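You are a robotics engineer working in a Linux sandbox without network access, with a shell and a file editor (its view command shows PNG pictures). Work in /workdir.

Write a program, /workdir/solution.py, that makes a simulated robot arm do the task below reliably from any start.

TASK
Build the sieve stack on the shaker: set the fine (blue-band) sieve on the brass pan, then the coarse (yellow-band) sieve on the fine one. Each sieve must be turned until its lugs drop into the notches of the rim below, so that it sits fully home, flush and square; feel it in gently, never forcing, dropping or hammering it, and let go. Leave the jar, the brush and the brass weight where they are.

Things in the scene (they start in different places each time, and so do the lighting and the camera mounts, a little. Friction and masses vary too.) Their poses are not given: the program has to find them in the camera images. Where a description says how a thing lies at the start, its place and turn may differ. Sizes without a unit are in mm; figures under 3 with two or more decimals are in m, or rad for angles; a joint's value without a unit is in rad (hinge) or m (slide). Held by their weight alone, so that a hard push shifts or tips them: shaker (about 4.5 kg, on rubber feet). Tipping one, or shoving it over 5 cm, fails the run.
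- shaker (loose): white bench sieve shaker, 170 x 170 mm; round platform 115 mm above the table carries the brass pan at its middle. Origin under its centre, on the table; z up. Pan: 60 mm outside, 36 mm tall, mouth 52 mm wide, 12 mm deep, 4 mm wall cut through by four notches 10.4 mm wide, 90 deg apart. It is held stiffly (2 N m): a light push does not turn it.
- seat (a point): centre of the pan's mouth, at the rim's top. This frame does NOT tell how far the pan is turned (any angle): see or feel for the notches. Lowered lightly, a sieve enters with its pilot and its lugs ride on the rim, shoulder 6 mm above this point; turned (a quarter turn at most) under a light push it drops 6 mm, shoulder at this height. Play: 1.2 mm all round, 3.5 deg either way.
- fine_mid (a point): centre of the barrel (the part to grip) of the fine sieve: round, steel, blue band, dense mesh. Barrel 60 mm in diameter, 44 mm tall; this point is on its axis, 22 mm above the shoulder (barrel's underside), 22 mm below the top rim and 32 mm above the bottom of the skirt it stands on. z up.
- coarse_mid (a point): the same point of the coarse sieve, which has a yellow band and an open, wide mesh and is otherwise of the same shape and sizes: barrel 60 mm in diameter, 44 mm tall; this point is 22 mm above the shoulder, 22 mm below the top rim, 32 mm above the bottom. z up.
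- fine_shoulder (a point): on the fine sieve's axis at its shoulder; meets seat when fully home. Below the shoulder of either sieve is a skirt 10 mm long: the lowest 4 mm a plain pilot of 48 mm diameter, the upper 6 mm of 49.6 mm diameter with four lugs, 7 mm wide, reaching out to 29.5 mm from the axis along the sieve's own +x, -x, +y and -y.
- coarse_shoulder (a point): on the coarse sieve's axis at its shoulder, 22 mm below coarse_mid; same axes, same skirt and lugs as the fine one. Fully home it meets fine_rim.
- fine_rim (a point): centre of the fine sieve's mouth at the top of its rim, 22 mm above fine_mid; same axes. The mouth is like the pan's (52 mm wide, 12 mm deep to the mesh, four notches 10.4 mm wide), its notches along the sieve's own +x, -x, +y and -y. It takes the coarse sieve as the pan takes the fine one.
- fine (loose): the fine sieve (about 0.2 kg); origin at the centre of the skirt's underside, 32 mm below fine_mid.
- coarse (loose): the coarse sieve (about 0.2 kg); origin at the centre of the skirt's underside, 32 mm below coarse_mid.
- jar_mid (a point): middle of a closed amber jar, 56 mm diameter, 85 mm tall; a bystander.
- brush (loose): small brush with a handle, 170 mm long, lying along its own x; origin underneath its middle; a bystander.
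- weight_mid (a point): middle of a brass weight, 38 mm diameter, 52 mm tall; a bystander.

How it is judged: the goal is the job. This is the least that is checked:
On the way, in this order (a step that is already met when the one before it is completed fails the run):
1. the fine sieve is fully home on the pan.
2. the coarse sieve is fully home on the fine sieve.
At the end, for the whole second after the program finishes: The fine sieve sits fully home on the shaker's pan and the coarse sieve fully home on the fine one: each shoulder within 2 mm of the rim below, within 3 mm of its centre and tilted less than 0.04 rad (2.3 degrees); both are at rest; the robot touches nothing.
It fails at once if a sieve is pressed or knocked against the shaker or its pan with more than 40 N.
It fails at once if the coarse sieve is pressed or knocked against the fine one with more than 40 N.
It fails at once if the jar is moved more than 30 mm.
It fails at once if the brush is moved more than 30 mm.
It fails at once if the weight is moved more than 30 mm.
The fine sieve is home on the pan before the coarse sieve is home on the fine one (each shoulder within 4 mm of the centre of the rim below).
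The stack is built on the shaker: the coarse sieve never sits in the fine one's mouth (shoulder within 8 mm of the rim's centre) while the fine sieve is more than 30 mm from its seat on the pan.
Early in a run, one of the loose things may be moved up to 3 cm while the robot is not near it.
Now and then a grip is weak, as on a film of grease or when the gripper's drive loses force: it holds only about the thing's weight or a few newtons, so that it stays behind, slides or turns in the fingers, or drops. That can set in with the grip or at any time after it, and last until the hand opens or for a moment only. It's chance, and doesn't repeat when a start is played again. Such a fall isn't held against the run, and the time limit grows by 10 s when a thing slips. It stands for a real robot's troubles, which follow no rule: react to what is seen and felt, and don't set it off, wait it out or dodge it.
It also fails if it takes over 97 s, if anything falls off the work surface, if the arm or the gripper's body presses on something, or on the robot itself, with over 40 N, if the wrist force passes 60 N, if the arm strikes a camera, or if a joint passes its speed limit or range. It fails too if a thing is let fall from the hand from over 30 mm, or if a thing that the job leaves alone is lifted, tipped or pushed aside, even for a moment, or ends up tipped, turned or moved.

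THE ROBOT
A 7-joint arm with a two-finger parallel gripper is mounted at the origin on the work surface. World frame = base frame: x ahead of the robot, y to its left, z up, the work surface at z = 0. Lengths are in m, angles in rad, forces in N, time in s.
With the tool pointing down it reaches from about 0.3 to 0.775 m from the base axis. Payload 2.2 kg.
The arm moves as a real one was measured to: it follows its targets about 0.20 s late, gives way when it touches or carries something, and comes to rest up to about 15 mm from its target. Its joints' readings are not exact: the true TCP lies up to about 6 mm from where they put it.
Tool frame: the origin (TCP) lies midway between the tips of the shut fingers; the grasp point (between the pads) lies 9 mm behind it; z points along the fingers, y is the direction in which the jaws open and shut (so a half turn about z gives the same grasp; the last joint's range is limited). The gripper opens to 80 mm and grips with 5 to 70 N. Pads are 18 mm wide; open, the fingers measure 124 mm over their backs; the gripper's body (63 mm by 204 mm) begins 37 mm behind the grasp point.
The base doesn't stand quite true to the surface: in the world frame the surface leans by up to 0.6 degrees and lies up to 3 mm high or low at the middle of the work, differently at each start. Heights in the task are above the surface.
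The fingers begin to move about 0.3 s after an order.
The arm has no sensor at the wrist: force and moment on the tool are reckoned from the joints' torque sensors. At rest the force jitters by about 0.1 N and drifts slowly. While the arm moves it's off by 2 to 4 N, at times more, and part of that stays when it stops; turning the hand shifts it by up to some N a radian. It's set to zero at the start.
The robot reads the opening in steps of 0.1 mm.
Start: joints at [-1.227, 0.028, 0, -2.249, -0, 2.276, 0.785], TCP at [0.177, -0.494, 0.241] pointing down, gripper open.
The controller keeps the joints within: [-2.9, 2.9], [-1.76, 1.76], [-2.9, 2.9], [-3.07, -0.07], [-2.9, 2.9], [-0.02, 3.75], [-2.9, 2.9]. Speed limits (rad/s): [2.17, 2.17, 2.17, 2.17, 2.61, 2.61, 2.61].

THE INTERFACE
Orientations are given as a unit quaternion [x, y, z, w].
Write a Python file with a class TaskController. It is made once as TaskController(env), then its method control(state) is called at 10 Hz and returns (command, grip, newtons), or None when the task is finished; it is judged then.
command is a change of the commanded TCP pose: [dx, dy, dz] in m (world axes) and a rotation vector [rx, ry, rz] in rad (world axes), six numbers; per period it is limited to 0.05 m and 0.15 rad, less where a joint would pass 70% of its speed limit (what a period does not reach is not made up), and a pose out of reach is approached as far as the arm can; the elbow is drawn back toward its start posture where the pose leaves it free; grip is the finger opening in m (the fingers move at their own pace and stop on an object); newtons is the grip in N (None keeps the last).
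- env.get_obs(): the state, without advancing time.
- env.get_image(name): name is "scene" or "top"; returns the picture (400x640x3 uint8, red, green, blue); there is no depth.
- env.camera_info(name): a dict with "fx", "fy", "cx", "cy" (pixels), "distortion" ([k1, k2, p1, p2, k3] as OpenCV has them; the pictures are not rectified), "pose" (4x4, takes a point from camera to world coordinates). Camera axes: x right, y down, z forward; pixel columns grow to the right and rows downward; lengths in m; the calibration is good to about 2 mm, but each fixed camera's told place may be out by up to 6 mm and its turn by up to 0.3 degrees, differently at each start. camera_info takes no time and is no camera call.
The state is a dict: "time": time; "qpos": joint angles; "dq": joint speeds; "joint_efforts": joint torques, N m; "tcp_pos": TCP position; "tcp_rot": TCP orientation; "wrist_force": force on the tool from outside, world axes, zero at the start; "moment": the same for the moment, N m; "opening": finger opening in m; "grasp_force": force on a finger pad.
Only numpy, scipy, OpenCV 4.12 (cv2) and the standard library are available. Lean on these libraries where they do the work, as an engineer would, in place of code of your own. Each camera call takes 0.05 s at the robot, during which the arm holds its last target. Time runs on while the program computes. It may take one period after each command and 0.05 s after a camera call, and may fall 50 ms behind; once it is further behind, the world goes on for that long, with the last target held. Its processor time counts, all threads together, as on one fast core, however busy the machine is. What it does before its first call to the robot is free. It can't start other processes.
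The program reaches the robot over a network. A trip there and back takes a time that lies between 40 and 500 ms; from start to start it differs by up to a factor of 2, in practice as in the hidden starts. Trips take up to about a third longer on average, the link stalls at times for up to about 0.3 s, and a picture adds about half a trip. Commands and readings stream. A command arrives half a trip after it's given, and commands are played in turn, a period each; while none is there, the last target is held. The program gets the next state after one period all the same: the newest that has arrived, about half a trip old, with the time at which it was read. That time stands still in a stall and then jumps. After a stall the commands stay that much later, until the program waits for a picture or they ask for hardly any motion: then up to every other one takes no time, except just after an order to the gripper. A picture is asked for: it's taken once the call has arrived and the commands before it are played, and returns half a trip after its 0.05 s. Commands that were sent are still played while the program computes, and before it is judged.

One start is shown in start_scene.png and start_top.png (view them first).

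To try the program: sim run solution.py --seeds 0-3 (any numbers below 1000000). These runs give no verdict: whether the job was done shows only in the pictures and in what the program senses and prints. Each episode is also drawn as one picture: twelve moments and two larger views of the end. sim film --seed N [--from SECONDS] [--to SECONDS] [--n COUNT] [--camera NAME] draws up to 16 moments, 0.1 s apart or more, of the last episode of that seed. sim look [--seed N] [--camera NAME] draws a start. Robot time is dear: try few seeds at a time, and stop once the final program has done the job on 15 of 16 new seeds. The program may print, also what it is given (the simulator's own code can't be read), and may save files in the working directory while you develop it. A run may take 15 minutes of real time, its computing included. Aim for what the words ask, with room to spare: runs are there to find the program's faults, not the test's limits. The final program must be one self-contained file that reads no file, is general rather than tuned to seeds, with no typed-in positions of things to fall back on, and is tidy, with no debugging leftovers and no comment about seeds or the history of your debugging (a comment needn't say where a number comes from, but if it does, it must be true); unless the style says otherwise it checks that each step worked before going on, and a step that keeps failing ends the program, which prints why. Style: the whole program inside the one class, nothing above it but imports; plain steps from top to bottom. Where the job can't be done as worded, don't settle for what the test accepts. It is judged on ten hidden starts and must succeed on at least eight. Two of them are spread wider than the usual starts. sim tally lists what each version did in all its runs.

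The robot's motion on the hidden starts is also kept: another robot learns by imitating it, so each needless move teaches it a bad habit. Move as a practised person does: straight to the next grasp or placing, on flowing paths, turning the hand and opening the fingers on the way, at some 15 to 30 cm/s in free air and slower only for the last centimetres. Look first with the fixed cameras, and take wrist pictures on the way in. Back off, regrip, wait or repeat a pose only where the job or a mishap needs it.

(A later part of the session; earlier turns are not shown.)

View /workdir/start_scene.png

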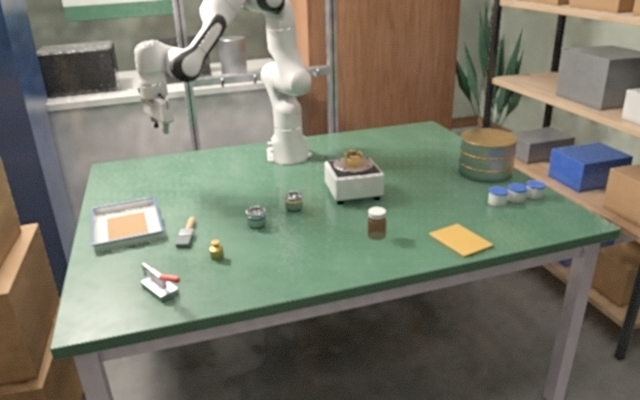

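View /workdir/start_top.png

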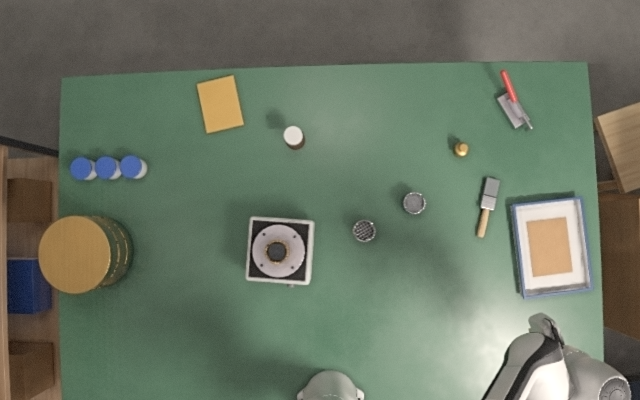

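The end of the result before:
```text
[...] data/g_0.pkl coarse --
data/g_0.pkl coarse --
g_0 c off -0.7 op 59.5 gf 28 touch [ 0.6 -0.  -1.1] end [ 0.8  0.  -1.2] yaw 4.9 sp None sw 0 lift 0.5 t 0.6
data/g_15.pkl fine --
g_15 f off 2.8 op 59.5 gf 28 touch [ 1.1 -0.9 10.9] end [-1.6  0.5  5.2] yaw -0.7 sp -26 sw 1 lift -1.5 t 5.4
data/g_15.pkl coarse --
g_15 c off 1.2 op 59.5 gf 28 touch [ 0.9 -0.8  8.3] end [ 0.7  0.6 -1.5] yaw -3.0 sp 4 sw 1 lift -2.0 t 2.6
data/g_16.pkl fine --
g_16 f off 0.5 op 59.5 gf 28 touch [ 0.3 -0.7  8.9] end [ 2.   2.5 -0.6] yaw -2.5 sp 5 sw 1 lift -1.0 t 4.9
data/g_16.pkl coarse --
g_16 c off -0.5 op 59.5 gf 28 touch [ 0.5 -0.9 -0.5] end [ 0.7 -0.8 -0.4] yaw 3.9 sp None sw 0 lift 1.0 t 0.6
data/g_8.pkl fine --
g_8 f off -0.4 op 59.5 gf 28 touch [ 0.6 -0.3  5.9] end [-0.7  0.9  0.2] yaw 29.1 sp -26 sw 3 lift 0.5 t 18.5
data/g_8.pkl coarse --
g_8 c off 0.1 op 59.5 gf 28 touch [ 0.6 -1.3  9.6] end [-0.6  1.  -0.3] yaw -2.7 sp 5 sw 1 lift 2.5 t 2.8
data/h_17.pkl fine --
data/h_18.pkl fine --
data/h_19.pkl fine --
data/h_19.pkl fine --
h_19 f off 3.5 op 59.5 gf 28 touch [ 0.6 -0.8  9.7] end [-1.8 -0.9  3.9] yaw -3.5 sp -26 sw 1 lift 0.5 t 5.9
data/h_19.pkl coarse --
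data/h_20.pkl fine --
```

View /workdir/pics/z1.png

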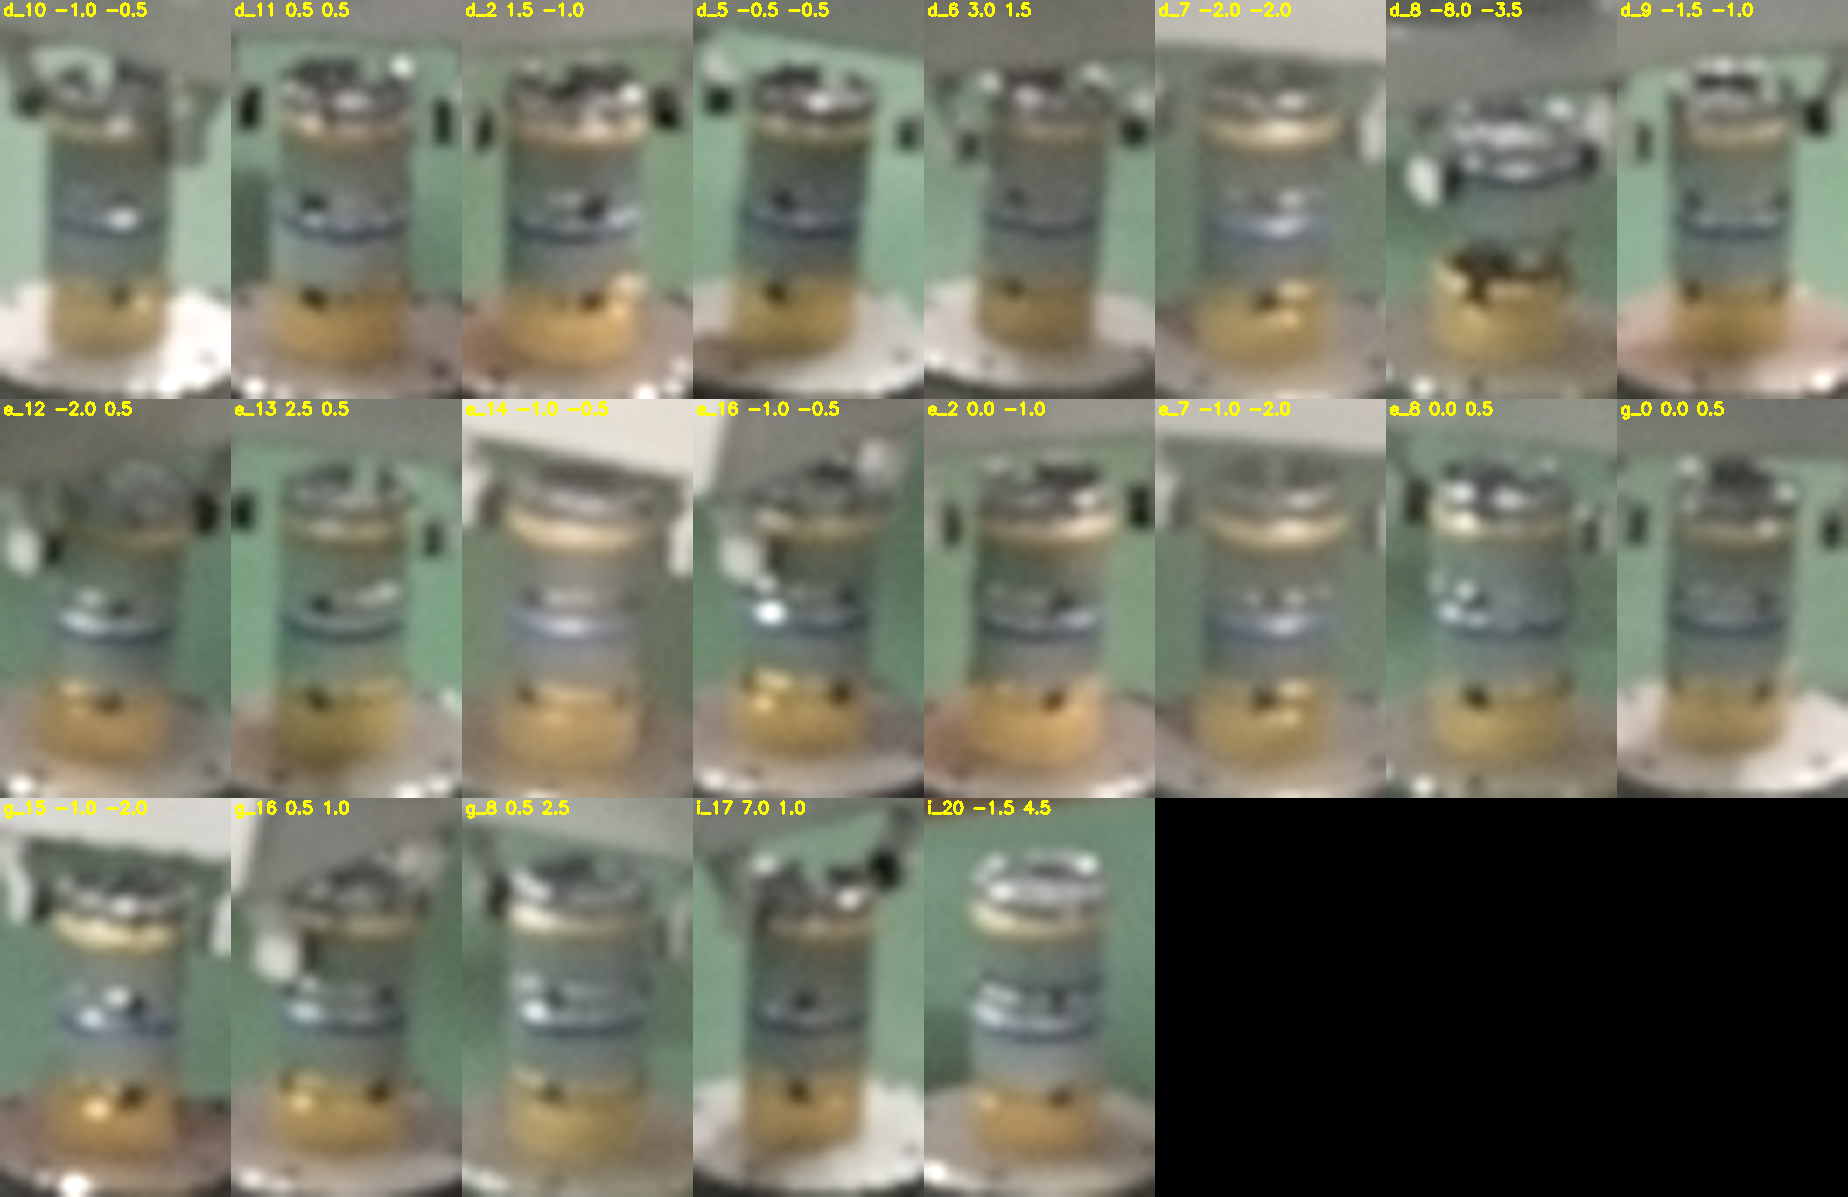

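```bash
cd /workdir && cat inj.py; cat wk.py; python3 wk.py | head -90; python3 - <<'E'
import pickle,glob,numpy as np,itertools
from scipy.spatial.transform import Rotation as Ro
def hy(q):
    x=Ro.from_quat(q).apply([1,0,0]);return np.arctan2(x[1],x[0])
for f in sorted(glob.glob('data/[deghi]_*.pkl')):
    log=pickle.load(open(f,'rb'))[0];o=[]
    for k,g in itertools.groupby(enumerate(log),lambda l:l[1]['tag']):
        g=list(g)
        if k=='turn' and len(g)>2:
            s=np.sign(hy(g[-1][1]['R'])-hy(g[0][1]['R']));M=np.array([l['moment'][2] for l in log[g[0][0]:g[-1][0]+8]]);m=s*(M[0]-M)
            o.append('%.2f/%.2f'%(m[:len(g)].max(),m.max()))
    print(f[5:-4],*o)
E
```

```text
import pickle,glob,sys,numpy as np
N=0
for f in sys.argv[1:]:
    log,ims,ns,c=pickle.load(open(f,'rb'));N+=len(ns)
    for n in ns:
        L=[l for l in log if l['time']>n['grasp']['time']];k=next((i for i,l in enumerate(L) if l['tag'] in('let_go','open')),len(L));L=L[:k]
        w=[l for l in L if l['grasp_force']<18 and .055<l['opening']<.0605]
        if w: print(f,n['name'],w[0]['tag'],'t+%.1f'%(w[0]['time']-n['grasp']['time']),len(w),round(w[-1]['grasp_force']),'end',L[-1]['tag'],round(L[-1]['tcp_pos'][2],3))
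print(N,'grips')
0 grips
d_10 0.10/0.10 0.09/0.09 0.11/0.13
d_11 0.05/0.09 -0.00/-0.00
d_2 0.06/0.06 0.00/0.00 0.09/0.09 0.18/0.18 0.14/0.14 0.09/0.09
d_5 0.18/0.18 0.25/0.25
d_6 0.46/0.54 0.21/0.21
d_7 0.04/0.06 -0.00/-0.00
d_8 0.31/0.31 0.24/0.24 0.14/0.14 0.08/0.08 0.16/0.16
d_9 0.23/0.75 0.11/0.11
e_12 -0.00/0.09
e_13 0.17/0.17 0.01/0.01
e_14 0.17/0.17 0.02/0.02
e_15
e_16 0.04/0.04 0.10/0.10
e_2 0.59/0.96 -0.00/0.06
e_7 0.02/0.02 0.01/0.04
e_8 0.48/1.22 0.16/0.16
g_0 0.10/0.38
g_15 0.04/0.04 0.24/0.24
g_16 0.07/0.10
g_8 0.22/0.22 0.22/0.22 0.00/0.00 0.10/0.12
h_17
h_18
h_19 0.17/0.20
h_20
i_17 0.23/0.23 0.05/0.05
i_20
cat: inj.py: No such file or directory
```

```bash
cd /workdir && ls *.py; tail -20 dev.py; python3 wk.py data/[a-h]_*.pkl 2>&1 | tail; python3 - <<'E'
import pickle,glob,numpy as np
np.set_printoptions(precision=1,suppress=True,linewidth=200)
for f in sorted(glob.glob('data/[b-g]_*.pkl')):
    log=pickle.load(open(f,'rb'))[0]
    i=1
    while i<len(log):
        l=log[i]
        if l['grasp_force']<18 and log[i-1]['grasp_force']>=18 and l['tag'] not in('let_go','open','release'):
            print(f)
            for l in log[i-3:i+9]: print('  %.1f'%l['time'],l['tag'],'z %.0f goal %.0f op %.1f gf %.1f'%(l['tcp_pos'][2]*1e3,l['p'][2]*1e3,l['opening']*1e3,l['grasp_force']))
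            i+=20
        i+=1
E
```

```text
band.py
cal.py
common.py
dev.py
ed.py
exp1.py
fs.py
grab.py
idn.py
inj1.py
inj2.py
inj3.py
kin.py
mv.py
pc.py
per.py
per2.py
per3.py
per4.py
pl.py
pt.py
qs.py
rep.py
solution.py
v.py
v1.py
v2.py
v3.py
v4.py
v5.py
v6.py
v7.py
wk.py
    def control(s, st):
        out=None
        try:
            out=super().control(st)
            s.log.append(dict(st,p=s.goal.copy(),R=Rotation.from_euler('xz',[np.pi,s.yaw]).as_quat(),tag=s.where(),sent=s.sent_pos.copy(),sentR=s.sent_rot.as_quat(),trim=s.trim.copy()))
        finally:
            if out is None:
                k='%.6f'%s.cameras['top']['pose'][0][3]; print('key',k)
                pickle.dump((s.log,s.ims,s.notes,s.cameras),open('data/r_%s.pkl'%k,'wb'))
        return out
Logged=TaskController
class TaskController(Logged):
    weak=False
    def carry(s,name):
        s.weak=True;yield from super().carry(name)
    def let_go(s):
        s.weak=False;yield from super().let_go()
    def control(s,st):
        s.n=s.n+1 if s.weak else 0
        return super().control(dict(st,grasp_force=7.) if s.n>2 else st)
data/e_8.pkl coarse carry t+0.2 4 6 end carry 0.059
data/e_8.pkl coarse carry t+0.2 2 14 end sink 0.213
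data/g_0.pkl coarse carry t+0.3 4 15 end carry 0.073
data/h_17.pkl fine carry t+1.6 1 0 end carry 0.211
data/h_18.pkl fine carry t+1.6 1 0 end carry 0.219
data/h_19.pkl fine carry t+0.2 5 9 end carry 0.055
data/h_19.pkl fine carry t+0.3 4 6 end carry 0.054
data/h_19.pkl coarse carry t+2.2 1 0 end carry 0.272
data/h_20.pkl fine carry t+1.3 1 0 end carry 0.2
84 grips
data/c_0.pkl
  15.3 let_go.wait z 168 goal 168 op 59.5 gf 28.0
  15.4 let_go.wait z 168 goal 168 op 59.5 gf 28.0
  15.5 pick z 168 goal 172 op 59.5 gf 28.0
  16.0 pick z 168 goal 181 op 79.9 gf 0.0
  16.1 pick z 168 goal 197 op 80.0 gf 0.0
  16.2 pick z 169 goal 218 op 80.0 gf 0.0
  16.2 pick z 172 goal 227 op 80.0 gf 0.0
  16.4 pick z 182 goal 228 op 80.0 gf 0.0
  16.4 pick z 188 goal 226 op 80.0 gf 0.0
  16.6 pick z 216 goal 222 op 80.0 gf 0.0
  16.6 pick z 229 goal 214 op 80.0 gf 0.0
  16.8 pick z 235 goal 204 op 80.0 gf 0.0
data/c_0.pkl
  26.6 let_go.wait z 213 goal 214 op 59.5 gf 28.0
  26.7 let_go.wait z 213 goal 214 op 59.5 gf 28.0
  26.8 move z 213 goal 217 op 59.5 gf 28.0
  27.3 move z 215 goal 226 op 79.6 gf 0.0
  27.4 move z 216 goal 239 op 79.9 gf 0.0
  27.4 move z 216 goal 257 op 80.0 gf 0.0
  27.6 move z 219 goal 273 op 80.0 gf 0.0
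  27.7 move z 226 goal 284 op 80.0 gf 0.0
  27.8 move z 239 goal 291 op 80.0 gf 0.0
  27.9 move z 255 goal 294 op 80.0 gf 0.0
  28.0  z 273 goal 294 op 80.0 gf 0.0
data/c_1.pkl
  8.1 let_go.wait z 40 goal 40 op 55.3 gf 28.0
  8.2 let_go.wait z 40 goal 40 op 55.3 gf 28.0
  8.3 let_go.wait z 40 goal 40 op 55.3 gf 28.0
  8.4 look_f.move z 40 goal 43 op 56.9 gf 0.0
  8.5 look_f.move z 40 goal 52 op 64.6 gf 0.0
  8.6 look_f.move z 40 goal 67 op 74.3 gf 0.0
  8.7 look_f.move z 42 goal 88 op 79.3 gf 0.0
  8.8 look_f.move z 47 goal 114 op 79.9 gf 0.0
  8.9 look_f.move z 57 goal 141 op 80.0 gf 0.0
  9.0 look_f.move z 74 goal 164 op 80.0 gf 0.0
  9.1 look_f.move z 99 goal 177 op 80.0 gf 0.0
  9.2 look_f.move z 124 goal 187 op 80.0 gf 0.0
data/c_1.pkl
  25.4 let_go.wait z 166 goal 167 op 59.5 gf 28.0
  25.5 let_go.wait z 167 goal 167 op 59.5 gf 28.0
  25.6 let_go.wait z 167 goal 167 op 59.5 gf 28.0
  25.7 pick z 167 goal 170 op 60.0 gf 3.5
  26.1 pick z 168 goal 180 op 80.0 gf 0.0
  26.2 pick z 168 goal 196 op 80.0 gf 0.0
  26.3 pick z 169 goal 217 op 80.0 gf 0.0
  26.4 pick z 173 goal 225 op 80.0 gf 0.0
  26.5 pick z 184 goal 226 op 80.0 gf 0.0
  26.6 pick z 200 goal 226 op 80.0 gf 0.0
  26.7 pick z 218 goal 225 op 80.0 gf 0.0
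  26.8 pick z 226 goal 223 op 80.0 gf 0.0
data/c_1.pkl
  36.6 let_go.wait z 209 goal 209 op 59.5 gf 27.9
  36.7 let_go.wait z 209 goal 209 op 59.5 gf 28.0
  36.8 let_go.wait z 210 goal 209 op 59.5 gf 28.0
  36.9 move z 210 goal 213 op 60.0 gf 3.4
  37.1 move z 210 goal 221 op 78.8 gf 0.0
  37.2 move z 210 goal 234 op 79.8 gf 0.0
  37.3 move z 212 goal 252 op 80.0 gf 0.0
  37.4 move z 216 goal 268 op 80.0 gf 0.0
  37.5 move z 226 goal 280 op 80.0 gf 0.0
  37.6 move z 241 goal 287 op 80.0 gf 0.0
  37.7 move z 260 goal 289 op 80.0 gf 0.0
  37.8  z 273 goal 289 op 80.0 gf 0.0
data/c_2.pkl
  46.8 let_go.wait z 174 goal 174 op 59.5 gf 28.0
  46.9 look_f.move z 175 goal 178 op 59.5 gf 28.0
  47.0 look_f.move z 175 goal 188 op 59.5 gf 28.0
  47.1 look_f.move z 175 goal 203 op 61.7 gf 0.1
  47.2 look_f.move z 175 goal 224 op 70.3 gf 0.0
  47.3 look_f.move z 176 goal 251 op 78.4 gf 0.0
  47.4 look_f.move z 178 goal 276 op 79.8 gf 0.0
  47.5 look_f.move z 182 goal 283 op 79.9 gf 0.0
  47.6 look_f.move z 195 goal 286 op 80.0 gf 0.0
  47.7 look_f.move z 214 goal 287 op 80.0 gf 0.0
  47.8 look_f.move z 239 goal 288 op 80.0 gf 0.0
  47.9 look_f.move z 263 goal 288 op 80.0 gf 0.0
data/c_3.pkl
  17.4 let_go.wait z 166 goal 166 op 59.4 gf 28.0
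  17.5 let_go.wait z 166 goal 166 op 59.4 gf 28.0
  17.6 pick z 166 goal 170 op 59.4 gf 28.0
  18.3 pick z 166 goal 179 op 80.0 gf 0.0
  18.4 pick z 166 goal 195 op 80.0 gf 0.0
  18.5 pick z 168 goal 215 op 80.0 gf 0.0
  18.6 pick z 172 goal 225 op 80.0 gf 0.0
  18.7 pick z 183 goal 226 op 80.0 gf 0.0
  18.8 pick z 199 goal 226 op 80.0 gf 0.0
  18.9 pick z 215 goal 224 op 80.0 gf 0.0
  19.0 pick z 226 goal 222 op 80.0 gf 0.0
  19.1 pick z 231 goal 219 op 80.0 gf 0.0
data/c_3.pkl
  30.7 let_go.wait z 210 goal 210 op 59.5 gf 28.0
  30.8 let_go.wait z 210 goal 210 op 59.5 gf 28.0
  30.9 move z 210 goal 213 op 59.5 gf 28.0
  31.2 move z 211 goal 222 op 79.2 gf 0.0
  31.3 move z 211 goal 235 op 79.9 gf 0.0
  31.4 move z 212 goal 253 op 80.0 gf 0.0
  31.5 move z 216 goal 269 op 80.0 gf 0.0
  31.6 move z 225 goal 280 op 80.0 gf 0.0
  31.7 move z 239 goal 287 op 80.0 gf 0.0
  31.8 move z 255 goal 290 op 80.0 gf 0.0
  31.9  z 274 goal 290 op 80.0 gf 0.0
data/c_4.pkl
  14.5 let_go.wait z 165 goal 165 op 59.5 gf 28.0
  14.6 let_go.wait z 165 goal 165 op 59.5 gf 28.0
  14.7 pick z 165 goal 169 op 59.5 gf 28.0
  15.3 pick z 167 goal 178 op 80.0 gf 0.0
  15.4 pick z 167 goal 193 op 80.0 gf 0.0
  15.5 pick z 167 goal 214 op 80.0 gf 0.0
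  15.6 pick z 171 goal 224 op 80.0 gf 0.0
  15.7 pick z 182 goal 225 op 80.0 gf 0.0
  15.8 pick z 197 goal 224 op 80.0 gf 0.0
  15.9 pick z 215 goal 223 op 80.0 gf 0.0
  16.0 pick z 226 goal 220 op 80.0 gf 0.0
  16.0 pick z 227 goal 216 op 80.0 gf 0.0
data/c_4.pkl
  26.8 let_go.wait z 211 goal 211 op 59.5 gf 27.9
  26.9 let_go.wait z 211 goal 211 op 59.5 gf 27.9
  27.0 move z 211 goal 214 op 59.5 gf 27.9
  27.3 move z 212 goal 223 op 78.6 gf 0.0
  27.4 move z 212 goal 236 op 79.9 gf 0.0
  27.5 move z 213 goal 254 op 80.0 gf 0.0
  27.6 move z 217 goal 270 op 80.0 gf 0.0
  27.7 move z 225 goal 281 op 80.0 gf 0.0
  27.8 move z 239 goal 288 op 80.0 gf 0.0
  27.9 move z 258 goal 291 op 80.0 gf 0.0
  28.0  z 273 goal 291 op 80.0 gf 0.0
data/d_11.pkl
  26.2 let_go z 210 goal 210 op 59.5 gf 28.0
  26.3 let_go z 210 goal 210 op 59.5 gf 28.0
  26.4 let_go z 210 goal 210 op 59.5 gf 28.0
  26.5 build_stack z 210 goal 213 op 64.3 gf 0.0
  26.8 build_stack z 211 goal 221 op 79.9 gf 0.0
  26.9 build_stack z 211 goal 235 op 80.0 gf 0.0
  27.0 build_stack z 212 goal 253 op 80.0 gf 0.0
  27.1 build_stack z 216 goal 268 op 80.0 gf 0.0
  27.2 build_stack z 225 goal 280 op 80.0 gf 0.0
  27.3 build_stack z 237 goal 287 op 80.0 gf 0.0
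  27.4 build_stack z 258 goal 290 op 80.0 gf 0.0
  27.5 build_stack z 274 goal 290 op 80.0 gf 0.0
data/d_2.pkl
  27.1 let_go z 174 goal 174 op 59.5 gf 28.0
  27.2 let_go z 174 goal 174 op 59.5 gf 28.0
  27.3 let_go z 174 goal 174 op 59.5 gf 28.0
  27.4 regrip z 174 goal 174 op 65.8 gf 0.0
  27.5 regrip z 174 goal 174 op 75.2 gf 0.0
  27.6 regrip z 174 goal 174 op 79.3 gf 0.0
  27.7 regrip z 174 goal 174 op 79.9 gf 0.0
  27.8 regrip z 174 goal 174 op 80.0 gf 0.0
  27.9 regrip z 174 goal 174 op 80.0 gf 0.0
  28.0 regrip z 174 goal 174 op 74.5 gf 0.0
  28.1 regrip z 174 goal 174 op 64.3 gf 0.0
  28.2 feel_centre z 175 goal 175 op 59.5 gf 28.0
data/d_2.pkl
  63.7 let_go z 220 goal 220 op 59.5 gf 28.0
  63.8 let_go z 220 goal 220 op 59.5 gf 28.0
  63.9 let_go z 220 goal 220 op 59.5 gf 28.0
  64.0 regrip z 220 goal 220 op 64.2 gf 0.0
  64.1 regrip z 220 goal 220 op 74.4 gf 0.0
  64.2 regrip z 220 goal 220 op 79.3 gf 0.0
  64.3 regrip z 220 goal 220 op 79.9 gf 0.0
  64.4 regrip z 220 goal 220 op 80.0 gf 0.0
  64.5 regrip z 220 goal 220 op 80.0 gf 0.0
  64.6 regrip z 220 goal 220 op 74.5 gf 0.0
  64.7 regrip z 220 goal 220 op 65.2 gf 0.0
  64.8 feel_centre z 220 goal 220 op 59.5 gf 28.0
data/d_2.pkl
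  72.6 let_go z 214 goal 214 op 59.5 gf 28.0
  72.7 let_go z 214 goal 214 op 59.5 gf 28.0
  72.8 let_go z 214 goal 214 op 59.5 gf 28.0
  72.9 build_stack z 214 goal 217 op 64.2 gf 0.0
  73.2 build_stack z 215 goal 225 op 79.9 gf 0.0
  73.3 build_stack z 215 goal 239 op 80.0 gf 0.0
  73.4 build_stack z 216 goal 257 op 80.0 gf 0.0
  73.5 build_stack z 221 goal 273 op 80.0 gf 0.0
  73.6 build_stack z 231 goal 284 op 80.0 gf 0.0
  73.7 build_stack z 247 goal 291 op 80.0 gf 0.0
  73.8 build_stack z 265 goal 294 op 80.0 gf 0.0
  73.9 build_stack z 281 goal 294 op 80.0 gf 0.0
data/d_6.pkl
  35.8 let_go z 210 goal 210 op 59.5 gf 28.0
  35.9 let_go z 211 goal 210 op 59.5 gf 28.0
  36.0 let_go z 211 goal 210 op 59.5 gf 28.0
  36.1 build_stack z 211 goal 214 op 64.3 gf 0.0
  36.4 build_stack z 211 goal 222 op 79.9 gf 0.0
  36.4 build_stack z 211 goal 236 op 79.9 gf 0.0
  36.4 build_stack z 211 goal 254 op 79.9 gf 0.0
  36.7 build_stack z 213 goal 269 op 80.0 gf 0.0
  36.8 build_stack z 214 goal 281 op 80.0 gf 0.0
  36.9 build_stack z 219 goal 288 op 80.0 gf 0.0
  37.0 build_stack z 229 goal 290 op 80.0 gf 0.0
  37.1 build_stack z 243 goal 290 op 80.0 gf 0.0
data/d_8.pkl
  25.1 let_go z 168 goal 168 op 59.5 gf 28.0
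  25.2 let_go z 168 goal 168 op 59.5 gf 28.0
  25.3 let_go z 168 goal 168 op 59.5 gf 28.0
  25.4 regrip z 168 goal 168 op 66.5 gf 0.0
  25.5 regrip z 168 goal 168 op 75.2 gf 0.0
  25.6 regrip z 168 goal 168 op 79.4 gf 0.0
  25.7 regrip z 168 goal 168 op 79.9 gf 0.0
  25.8 regrip z 168 goal 168 op 80.0 gf 0.0
  25.9 regrip z 168 goal 168 op 79.9 gf 0.0
  26.0 regrip z 168 goal 168 op 73.8 gf 0.0
  26.1 regrip z 168 goal 168 op 65.9 gf 2.4
  26.1 regrip z 168 goal 168 op 65.9 gf 2.4
data/d_8.pkl
  50.0 let_go z 167 goal 167 op 59.5 gf 28.0
  50.0 let_go z 167 goal 167 op 59.5 gf 28.0
  50.2 let_go z 168 goal 167 op 59.5 gf 28.0
  50.3 step_aside z 168 goal 171 op 64.3 gf 0.0
  50.7 step_aside z 168 goal 180 op 80.0 gf 0.0
  50.8 step_aside z 168 goal 195 op 80.0 gf 0.0
  50.9 step_aside z 169 goal 216 op 80.0 gf 0.0
  51.0 step_aside z 175 goal 240 op 80.0 gf 0.0
  51.1 step_aside z 186 goal 249 op 80.0 gf 0.0
  51.2 step_aside z 202 goal 254 op 80.0 gf 0.0
  51.3 step_aside z 225 goal 257 op 80.0 gf 0.0
  51.4 step_aside z 243 goal 260 op 80.0 gf 0.0
data/d_9.pkl
  18.1 let_go z 166 goal 166 op 59.5 gf 28.0
  18.2 let_go z 166 goal 166 op 59.5 gf 28.0
  18.3 let_go z 166 goal 166 op 59.5 gf 28.0
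  18.4 pick z 166 goal 170 op 65.0 gf 0.0
  19.0 pick z 166 goal 179 op 80.0 gf 0.0
  19.1 pick z 166 goal 194 op 80.0 gf 0.0
  19.2 pick z 167 goal 214 op 80.0 gf 0.0
  19.3 pick z 170 goal 228 op 80.0 gf 0.0
  19.4 pick z 177 goal 230 op 80.0 gf 0.0
  19.5 pick z 193 goal 228 op 80.0 gf 0.0
  19.6 pick z 210 goal 226 op 80.0 gf 0.0
  19.7 pick z 223 goal 223 op 80.0 gf 0.0
data/e_12.pkl
  16.4 let_go z 165 goal 165 op 59.5 gf 28.0
  16.5 let_go z 165 goal 165 op 59.5 gf 28.0
  16.6 let_go z 165 goal 165 op 59.5 gf 28.0
  16.7 reach_around z 165 goal 169 op 65.0 gf 0.0
  17.2 reach_around z 165 goal 178 op 80.0 gf 0.0
  17.3 reach_around z 165 goal 194 op 80.0 gf 0.0
  17.4 reach_around z 167 goal 215 op 80.0 gf 0.0
  17.5 reach_around z 172 goal 226 op 80.0 gf 0.0
  17.6 reach_around z 183 goal 228 op 80.0 gf 0.0
  17.7 reach_around z 199 goal 228 op 80.0 gf 0.0
  17.8 reach_around z 216 goal 228 op 80.0 gf 0.0
  17.9 reach_around z 228 goal 227 op 80.0 gf 0.0
data/e_16.pkl
  4.5 reach_around z 57 goal 34 op 80.0 gf 2.6
  4.6 reach_around z 51 goal 30 op 80.0 gf 0.1
  4.7 step_aside z 45 goal 49 op 80.0 gf 23.3
  5.0 step_aside z 46 goal 58 op 80.0 gf 4.5
  5.1 step_aside z 46 goal 73 op 80.0 gf 1.5
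  5.2 step_aside z 47 goal 94 op 80.0 gf 0.0
  5.3 step_aside z 52 goal 120 op 80.0 gf 0.1
  5.4 step_aside z 61 goal 146 op 80.0 gf 0.0
  5.5 step_aside z 79 goal 158 op 80.0 gf 0.0
  5.6 step_aside z 102 goal 165 op 80.0 gf 0.0
  5.7 step_aside z 124 goal 171 op 80.0 gf 0.0
  5.8 step_aside z 152 goal 175 op 80.0 gf 0.0
data/e_16.pkl
  33.0 let_go z 208 goal 208 op 59.5 gf 28.0
  33.1 let_go z 208 goal 208 op 59.5 gf 28.0
  33.2 let_go z 208 goal 208 op 59.5 gf 28.0
  33.3 build_stack z 208 goal 211 op 65.0 gf 0.0
  33.6 build_stack z 209 goal 220 op 79.9 gf 0.0
  33.7 build_stack z 209 goal 233 op 80.0 gf 0.0
  33.8 build_stack z 211 goal 251 op 80.0 gf 0.0
  33.9 build_stack z 215 goal 267 op 80.0 gf 0.0
  34.0 build_stack z 226 goal 278 op 80.0 gf 0.0
  34.1 build_stack z 241 goal 285 op 80.0 gf 0.0
  34.2 build_stack z 257 goal 288 op 80.0 gf 0.0
  34.3 build_stack z 275 goal 288 op 80.0 gf 0.0
data/e_2.pkl
  27.9 let_go z 214 goal 214 op 59.5 gf 28.0
  27.9 let_go z 214 goal 214 op 59.5 gf 28.0
  28.1 let_go z 214 goal 214 op 59.5 gf 28.0
  28.2 build_stack z 214 goal 217 op 64.9 gf 0.0
  28.6 build_stack z 215 goal 225 op 80.0 gf 0.0
  28.7 build_stack z 215 goal 239 op 80.0 gf 0.0
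  28.8 build_stack z 217 goal 257 op 80.0 gf 0.0
  28.9 build_stack z 220 goal 273 op 80.0 gf 0.0
  29.0 build_stack z 230 goal 284 op 80.0 gf 0.0
  29.1 build_stack z 246 goal 291 op 80.0 gf 0.0
  29.2 build_stack z 265 goal 294 op 80.0 gf 0.0
  29.3 build_stack z 281 goal 294 op 80.0 gf 0.0
data/e_7.pkl
  17.9 let_go z 171 goal 171 op 59.5 gf 28.0
  18.1 let_go z 171 goal 171 op 59.5 gf 28.0
  18.2 let_go z 171 goal 171 op 59.5 gf 28.0
  18.3 reach_around z 171 goal 175 op 64.3 gf 0.0
  18.8 reach_around z 171 goal 185 op 80.0 gf 0.0
  18.9 reach_around z 171 goal 200 op 80.0 gf 0.0
  19.0 reach_around z 172 goal 222 op 80.0 gf 0.0
  19.1 reach_around z 175 goal 233 op 80.0 gf 0.0
  19.2 reach_around z 186 goal 235 op 80.0 gf 0.0
  19.3 reach_around z 200 goal 234 op 80.0 gf 0.0
  19.4 reach_around z 213 goal 233 op 80.0 gf 0.0
  19.5 reach_around z 232 goal 231 op 80.0 gf 0.0
data/e_8.pkl
  20.9 grip z 26 goal 24 op 64.3 gf 0.0
  21.0 carry z 26 goal 28 op 59.5 gf 28.0
  21.1 carry z 25 goal 38 op 59.5 gf 27.9
  21.2 carry z 26 goal 53 op 59.9 gf 7.2
  21.3 carry z 27 goal 75 op 59.9 gf 6.2
  21.4 carry z 31 goal 102 op 59.8 gf 6.2
  21.5 carry z 44 goal 128 op 59.0 gf 6.2
  21.6 carry z 59 goal 149 op 53.9 gf 0.0
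  21.7 let_go z 86 goal 149 op 41.5 gf 0.0
  21.8 let_go z 112 goal 149 op 40.2 gf 0.0
  21.9 let_go z 141 goal 149 op 40.1 gf 0.0
  22.0 let_go z 157 goal 149 op 40.0 gf 0.0
data/e_8.pkl
  28.9 grip z 26 goal 24 op 61.0 gf 0.2
  29.0 carry z 26 goal 28 op 59.5 gf 28.0
  29.1 carry z 26 goal 37 op 59.5 gf 28.0
  29.2 carry z 26 goal 53 op 59.6 gf 15.3
  29.3 carry z 26 goal 75 op 59.8 gf 14.1
  29.4 carry z 29 goal 102 op 59.5 gf 28.0
  29.5 carry z 38 goal 127 op 59.5 gf 28.0
  29.6 carry z 53 goal 149 op 59.5 gf 28.0
  29.7 carry z 75 goal 168 op 59.5 gf 28.0
  29.8 carry z 105 goal 186 op 59.5 gf 28.0
  29.9 carry z 132 goal 202 op 59.5 gf 28.0
  30.0 carry z 157 goal 217 op 59.5 gf 28.0
data/e_8.pkl
  39.2 let_go z 213 goal 213 op 59.5 gf 28.0
  39.3 let_go z 213 goal 213 op 59.5 gf 28.0
  39.4 let_go z 213 goal 213 op 59.5 gf 28.0
  39.5 build_stack z 213 goal 216 op 65.6 gf 0.0
  39.8 build_stack z 213 goal 225 op 79.9 gf 0.0
  39.8 build_stack z 213 goal 238 op 79.9 gf 0.0
  40.0 build_stack z 214 goal 256 op 80.0 gf 0.0
  40.1 build_stack z 215 goal 272 op 80.0 gf 0.0
  40.2 build_stack z 218 goal 283 op 80.0 gf 0.0
  40.3 build_stack z 226 goal 290 op 80.0 gf 0.0
  40.4 build_stack z 238 goal 293 op 80.0 gf 0.0
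  40.5 build_stack z 255 goal 293 op 80.0 gf 0.0
data/f_0.pkl
  16.2 let_go z 178 goal 178 op 59.5 gf 28.0
  16.3 let_go z 178 goal 178 op 59.5 gf 28.0
  16.4 let_go z 178 goal 178 op 59.5 gf 28.0
  16.5 reach_around z 178 goal 176 op 66.5 gf 0.2
  16.8 reach_around z 178 goal 174 op 79.9 gf 0.0
  16.9 reach_around z 178 goal 172 op 80.0 gf 0.0
  17.0 reach_around z 178 goal 171 op 80.0 gf 0.0
  17.1 reach_around z 178 goal 171 op 80.0 gf 0.0
  17.2 grip z 176 goal 171 op 80.0 gf 0.0
  17.3 grip z 174 goal 171 op 80.0 gf 0.0
  17.4 grip z 172 goal 171 op 80.0 gf 0.0
  17.5 grip z 172 goal 171 op 80.0 gf 0.0
data/f_0.pkl
  37.4 let_go z 222 goal 222 op 59.5 gf 28.0
  37.5 let_go z 222 goal 222 op 59.5 gf 28.0
  37.6 let_go z 222 goal 222 op 59.5 gf 28.0
  37.7 reach_around z 222 goal 220 op 65.0 gf 0.2
  38.1 reach_around z 221 goal 218 op 80.0 gf 0.2
  38.2 reach_around z 221 goal 217 op 80.0 gf 0.2
  38.3 reach_around z 221 goal 216 op 80.0 gf 0.2
  38.4 grip z 221 goal 216 op 80.0 gf 0.6
  38.5 grip z 220 goal 216 op 80.0 gf 0.5
  38.6 grip z 219 goal 216 op 80.0 gf 0.5
  38.7 grip z 218 goal 216 op 80.0 gf 0.6
  38.8 grip z 217 goal 216 op 80.0 gf 0.6
data/f_0.pkl
  40.7 step_aside z 218 goal 230 op 66.4 gf 24.7
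  40.8 step_aside z 218 goal 245 op 66.4 gf 24.7
  40.9 step_aside z 219 goal 265 op 66.4 gf 24.7
  41.0 step_aside z 221 goal 286 op 66.8 gf 9.6
  41.1 step_aside z 229 goal 291 op 74.2 gf 0.0
  41.2 step_aside z 243 goal 294 op 79.1 gf 0.0
  41.3 step_aside z 265 goal 296 op 79.9 gf 0.0
  41.4 step_aside z 284 goal 297 op 80.0 gf 0.0
  41.5 step_aside z 294 goal 298 op 80.0 gf 0.0
  41.6 step_aside z 300 goal 299 op 80.0 gf 0.0
  41.7 step_aside z 301 goal 299 op 80.0 gf 0.0
  41.8 step_aside z 301 goal 300 op 80.0 gf 0.0
data/f_15.pkl
  15.8 step_aside z 173 goal 200 op 70.1 gf 26.0
  15.9 step_aside z 174 goal 219 op 70.1 gf 25.6
  16.0 step_aside z 176 goal 244 op 70.1 gf 25.5
  16.1 step_aside z 184 goal 254 op 76.9 gf 0.1
  16.2 step_aside z 195 goal 260 op 79.4 gf 0.0
  16.3 step_aside z 213 goal 265 op 79.9 gf 0.0
  16.4 step_aside z 240 goal 269 op 80.0 gf 0.0
  16.5 step_aside z 255 goal 272 op 80.0 gf 0.0
  16.6 step_aside z 265 goal 276 op 80.0 gf 0.0
  16.7 step_aside z 270 goal 279 op 80.0 gf 0.0
  16.8 step_aside z 272 goal 282 op 80.0 gf 0.0
  16.9 step_aside z 275 goal 284 op 80.0 gf 0.0
data/f_4.pkl
  14.4 step_aside z 172 goal 199 op 66.1 gf 26.4
  14.5 step_aside z 173 goal 219 op 66.1 gf 26.7
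  14.6 step_aside z 175 goal 243 op 66.1 gf 26.7
  14.7 step_aside z 186 goal 254 op 74.6 gf 0.2
  14.8 step_aside z 203 goal 260 op 79.3 gf 0.0
  14.9 step_aside z 225 goal 264 op 79.9 gf 0.0
  15.0 step_aside z 245 goal 268 op 80.0 gf 0.0
  15.1 step_aside z 259 goal 272 op 80.0 gf 0.0
  15.2 step_aside z 267 goal 275 op 80.0 gf 0.0
  15.3 step_aside z 270 goal 278 op 80.0 gf 0.0
  15.4 step_aside z 272 goal 281 op 80.0 gf 0.0
  15.5 step_aside z 275 goal 284 op 80.0 gf 0.0
data/f_8.pkl
  13.9 let_go z 172 goal 172 op 61.2 gf 25.9
  14.0 let_go z 172 goal 172 op 61.2 gf 25.8
  14.1 let_go z 172 goal 172 op 61.2 gf 25.8
  14.2 swivel z 172 goal 172 op 66.7 gf 0.0
  14.2 swivel z 172 goal 172 op 75.4 gf 0.0
  14.3 swivel z 172 goal 172 op 79.6 gf 0.0
  14.4 swivel z 172 goal 172 op 79.9 gf 0.0
  14.6 swivel z 172 goal 172 op 80.0 gf 0.0
  14.6 swivel z 172 goal 172 op 80.0 gf 0.0
  14.8 swivel z 172 goal 172 op 80.0 gf 0.0
  14.8 swivel z 172 goal 172 op 80.0 gf 0.0
  14.9 swivel z 172 goal 172 op 80.0 gf 0.0
data/f_8.pkl
  18.4 let_go z 175 goal 175 op 63.5 gf 26.0
  18.5 let_go z 176 goal 175 op 63.5 gf 25.9
  18.6 let_go z 176 goal 175 op 63.5 gf 25.9
  18.7 step_aside z 176 goal 179 op 68.2 gf 0.2
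  19.0 step_aside z 175 goal 188 op 80.0 gf 0.2
  19.1 step_aside z 175 goal 203 op 80.0 gf 0.2
  19.2 step_aside z 176 goal 224 op 80.0 gf 0.1
  19.3 step_aside z 181 goal 248 op 80.0 gf 0.1
  19.4 step_aside z 191 goal 257 op 80.0 gf 0.1
  19.5 step_aside z 209 goal 262 op 80.0 gf 0.0
  19.6 step_aside z 229 goal 266 op 80.0 gf 0.0
  19.7 step_aside z 249 goal 270 op 80.0 gf 0.0
data/g_0.pkl
  10.3 let_go z 178 goal 178 op 59.5 gf 28.0
  10.4 let_go z 178 goal 178 op 59.5 gf 28.0
  10.5 let_go z 178 goal 178 op 59.5 gf 28.0
  10.6 grip z 178 goal 178 op 65.8 gf 0.2
  10.7 grip z 178 goal 178 op 75.2 gf 0.2
  10.8 grip z 178 goal 178 op 79.4 gf 0.0
  10.9 grip z 178 goal 178 op 79.9 gf 0.2
  11.0 grip z 178 goal 178 op 80.0 gf 0.2
  11.1 grip z 179 goal 178 op 74.6 gf 1.8
  11.2 grip z 180 goal 178 op 65.2 gf 1.9
  11.3 grip z 181 goal 178 op 61.8 gf 26.6
  11.4 grip z 181 goal 178 op 61.8 gf 26.6
data/g_0.pkl
  16.1 let_go z 34 goal 34 op 61.8 gf 26.5
  16.2 let_go z 34 goal 34 op 61.8 gf 26.5
  16.3 let_go z 34 goal 34 op 61.8 gf 26.5
  16.4 step_aside z 34 goal 38 op 65.9 gf 0.4
  16.8 step_aside z 35 goal 47 op 80.0 gf 0.0
  16.9 step_aside z 35 goal 63 op 80.0 gf 0.0
  17.0 step_aside z 36 goal 84 op 80.0 gf 0.0
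  17.1 step_aside z 39 goal 110 op 80.0 gf 0.0
  17.2 step_aside z 48 goal 138 op 80.0 gf 0.0
  17.3 step_aside z 62 goal 154 op 80.0 gf 0.0
  17.4 step_aside z 84 goal 162 op 80.0 gf 0.0
  17.5 step_aside z 111 goal 169 op 80.0 gf 0.0
data/g_0.pkl
  33.9 let_go z 169 goal 169 op 59.5 gf 28.0
  34.0 let_go z 169 goal 169 op 59.5 gf 28.0
  34.1 let_go z 169 goal 169 op 59.5 gf 28.0
  34.2 reach_around z 169 goal 172 op 64.3 gf 0.0
  35.0 reach_around z 169 goal 182 op 80.0 gf 0.0
  35.1 reach_around z 169 goal 198 op 80.0 gf 0.0
  35.2 reach_around z 170 goal 220 op 80.0 gf 0.0
  35.3 reach_around z 174 goal 232 op 80.0 gf 0.0
  35.4 reach_around z 184 goal 232 op 80.0 gf 0.0
  35.5 reach_around z 199 goal 229 op 80.0 gf 0.0
  35.6 reach_around z 218 goal 224 op 80.0 gf 0.0
  35.7 reach_around z 233 goal 217 op 80.0 gf 0.0
data/g_0.pkl
  56.0 carry z 26 goal 28 op 59.5 gf 27.1
  56.1 carry z 26 goal 37 op 59.5 gf 28.0
  56.2 carry z 26 goal 52 op 59.6 gf 20.5
  56.3 carry z 26 goal 73 op 59.6 gf 15.3
  56.4 carry z 29 goal 100 op 59.6 gf 16.1
  56.5 carry z 37 goal 127 op 59.8 gf 15.2
  56.6 carry z 54 goal 154 op 59.5 gf 15.2
  56.7 carry z 73 goal 180 op 46.8 gf 0.0
  56.8 let_go z 105 goal 180 op 40.6 gf 0.0
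  56.9 let_go z 135 goal 180 op 40.1 gf 0.0
  57.0 let_go z 164 goal 180 op 40.0 gf 0.0
  57.1 let_go z 186 goal 180 op 40.0 gf 0.0
data/g_15.pkl
  10.8 let_go z 180 goal 180 op 59.5 gf 28.0
  10.9 let_go z 180 goal 180 op 59.5 gf 28.0
  10.9 let_go z 180 goal 180 op 59.5 gf 28.0
  11.1 reach_around z 180 goal 179 op 64.3 gf 0.1
  11.2 reach_around z 180 goal 176 op 75.2 gf 0.0
  11.3 reach_around z 180 goal 174 op 79.6 gf 0.0
  11.4 reach_around z 180 goal 172 op 79.9 gf 0.0
  11.6 reach_around z 180 goal 171 op 80.0 gf 0.0
  11.6 reach_around z 180 goal 171 op 80.0 gf 0.0
  11.7 reach_around z 178 goal 171 op 80.0 gf 0.0
  11.8 reach_around z 175 goal 171 op 80.0 gf 0.0
  11.9 grip z 173 goal 171 op 80.0 gf 0.0
data/g_15.pkl
  46.2 let_go z 224 goal 224 op 59.5 gf 28.0
  46.3 let_go z 224 goal 224 op 59.5 gf 28.0
  46.4 let_go z 224 goal 224 op 59.5 gf 28.0
  46.5 grip z 224 goal 224 op 65.8 gf 0.1
  46.6 grip z 224 goal 224 op 75.2 gf 0.1
  46.7 grip z 225 goal 224 op 79.4 gf 0.0
  46.8 grip z 225 goal 224 op 79.9 gf 0.0
  46.9 grip z 225 goal 224 op 80.0 gf 0.0
  47.0 grip z 225 goal 224 op 75.2 gf 0.7
  47.1 grip z 226 goal 224 op 65.2 gf 1.6
  47.2 grip z 226 goal 224 op 60.8 gf 27.1
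  47.3 grip z 226 goal 224 op 60.8 gf 27.1
data/g_15.pkl
  52.5 let_go z 38 goal 38 op 60.8 gf 27.1
  52.6 let_go z 38 goal 38 op 60.8 gf 27.1
  52.7 let_go z 38 goal 38 op 60.8 gf 27.0
  52.8 step_aside z 38 goal 42 op 66.2 gf 0.0
  53.2 step_aside z 38 goal 52 op 80.0 gf 0.0
  53.3 step_aside z 39 goal 67 op 80.0 gf 0.0
  53.4 step_aside z 39 goal 88 op 80.0 gf 0.0
  53.5 step_aside z 43 goal 115 op 80.0 gf 0.0
  53.6 step_aside z 51 goal 142 op 80.0 gf 0.0
  53.7 step_aside z 68 goal 155 op 80.0 gf 0.0
  53.8 step_aside z 90 goal 162 op 80.0 gf 0.0
  53.9 step_aside z 115 goal 167 op 80.0 gf 0.0
data/g_15.pkl
  67.5 let_go z 214 goal 214 op 59.5 gf 28.0
  67.5 let_go z 215 goal 214 op 59.5 gf 28.0
  67.6 let_go z 215 goal 214 op 59.5 gf 28.0
  67.8 build_stack z 215 goal 218 op 65.0 gf 0.0
  68.1 build_stack z 216 goal 226 op 79.9 gf 0.0
  68.2 build_stack z 216 goal 240 op 80.0 gf 0.0
  68.2 build_stack z 216 goal 258 op 80.0 gf 0.0
  68.4 build_stack z 220 goal 273 op 80.0 gf 0.0
  68.5 build_stack z 228 goal 285 op 80.0 gf 0.0
  68.6 build_stack z 242 goal 292 op 80.0 gf 0.0
  68.7 build_stack z 260 goal 294 op 80.0 gf 0.0
  68.8 build_stack z 276 goal 294 op 80.0 gf 0.0
data/g_16.pkl
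  33.7 let_go z 165 goal 165 op 59.5 gf 27.9
  33.8 let_go z 166 goal 165 op 59.5 gf 28.0
  33.9 let_go z 166 goal 165 op 59.5 gf 28.0
  34.0 reach_around z 166 goal 169 op 66.5 gf 0.0
  34.5 reach_around z 166 goal 179 op 80.0 gf 0.0
  34.6 reach_around z 166 goal 194 op 80.0 gf 0.0
  34.7 reach_around z 168 goal 215 op 80.0 gf 0.0
  34.8 reach_around z 173 goal 227 op 80.0 gf 0.0
  34.9 reach_around z 184 goal 229 op 80.0 gf 0.0
  34.9 reach_around z 185 goal 229 op 80.0 gf 0.0
  35.1 reach_around z 218 goal 229 op 80.0 gf 0.0
  35.2 reach_around z 230 goal 228 op 80.0 gf 0.0
data/g_16.pkl
  44.6 let_go z 218 goal 218 op 59.5 gf 28.0
  44.6 let_go z 218 goal 218 op 59.5 gf 28.0
  44.6 let_go z 218 goal 218 op 59.5 gf 28.0
  45.0 grip z 218 goal 218 op 72.0 gf 0.0
  45.0 grip z 218 goal 218 op 78.8 gf 0.0
  45.2 grip z 219 goal 218 op 79.9 gf 0.0
  45.2 grip z 219 goal 218 op 80.0 gf 0.0
  45.4 grip z 219 goal 218 op 80.0 gf 0.0
  45.5 grip z 219 goal 218 op 80.0 gf 0.0
  45.6 grip z 219 goal 218 op 78.4 gf 0.0
  45.7 grip z 219 goal 218 op 70.0 gf 0.0
  45.8 grip z 219 goal 218 op 61.1 gf 7.0
data/g_8.pkl
  10.2 let_go z 175 goal 175 op 59.5 gf 28.0
  10.3 let_go z 175 goal 175 op 59.5 gf 28.0
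  10.4 let_go z 175 goal 175 op 59.5 gf 28.0
  10.5 grip z 175 goal 175 op 65.0 gf 0.1
  10.6 grip z 175 goal 175 op 75.2 gf 0.0
  10.7 grip z 175 goal 175 op 79.2 gf 0.0
  10.8 grip z 175 goal 175 op 79.9 gf 0.0
  10.9 grip z 175 goal 175 op 80.0 gf 0.0
  11.0 grip z 175 goal 175 op 75.2 gf 0.0
  11.0 grip z 175 goal 175 op 75.2 gf 0.0
  11.0 grip z 175 goal 175 op 75.2 gf 0.0
  11.3 put_back z 176 goal 179 op 59.4 gf 27.2
```

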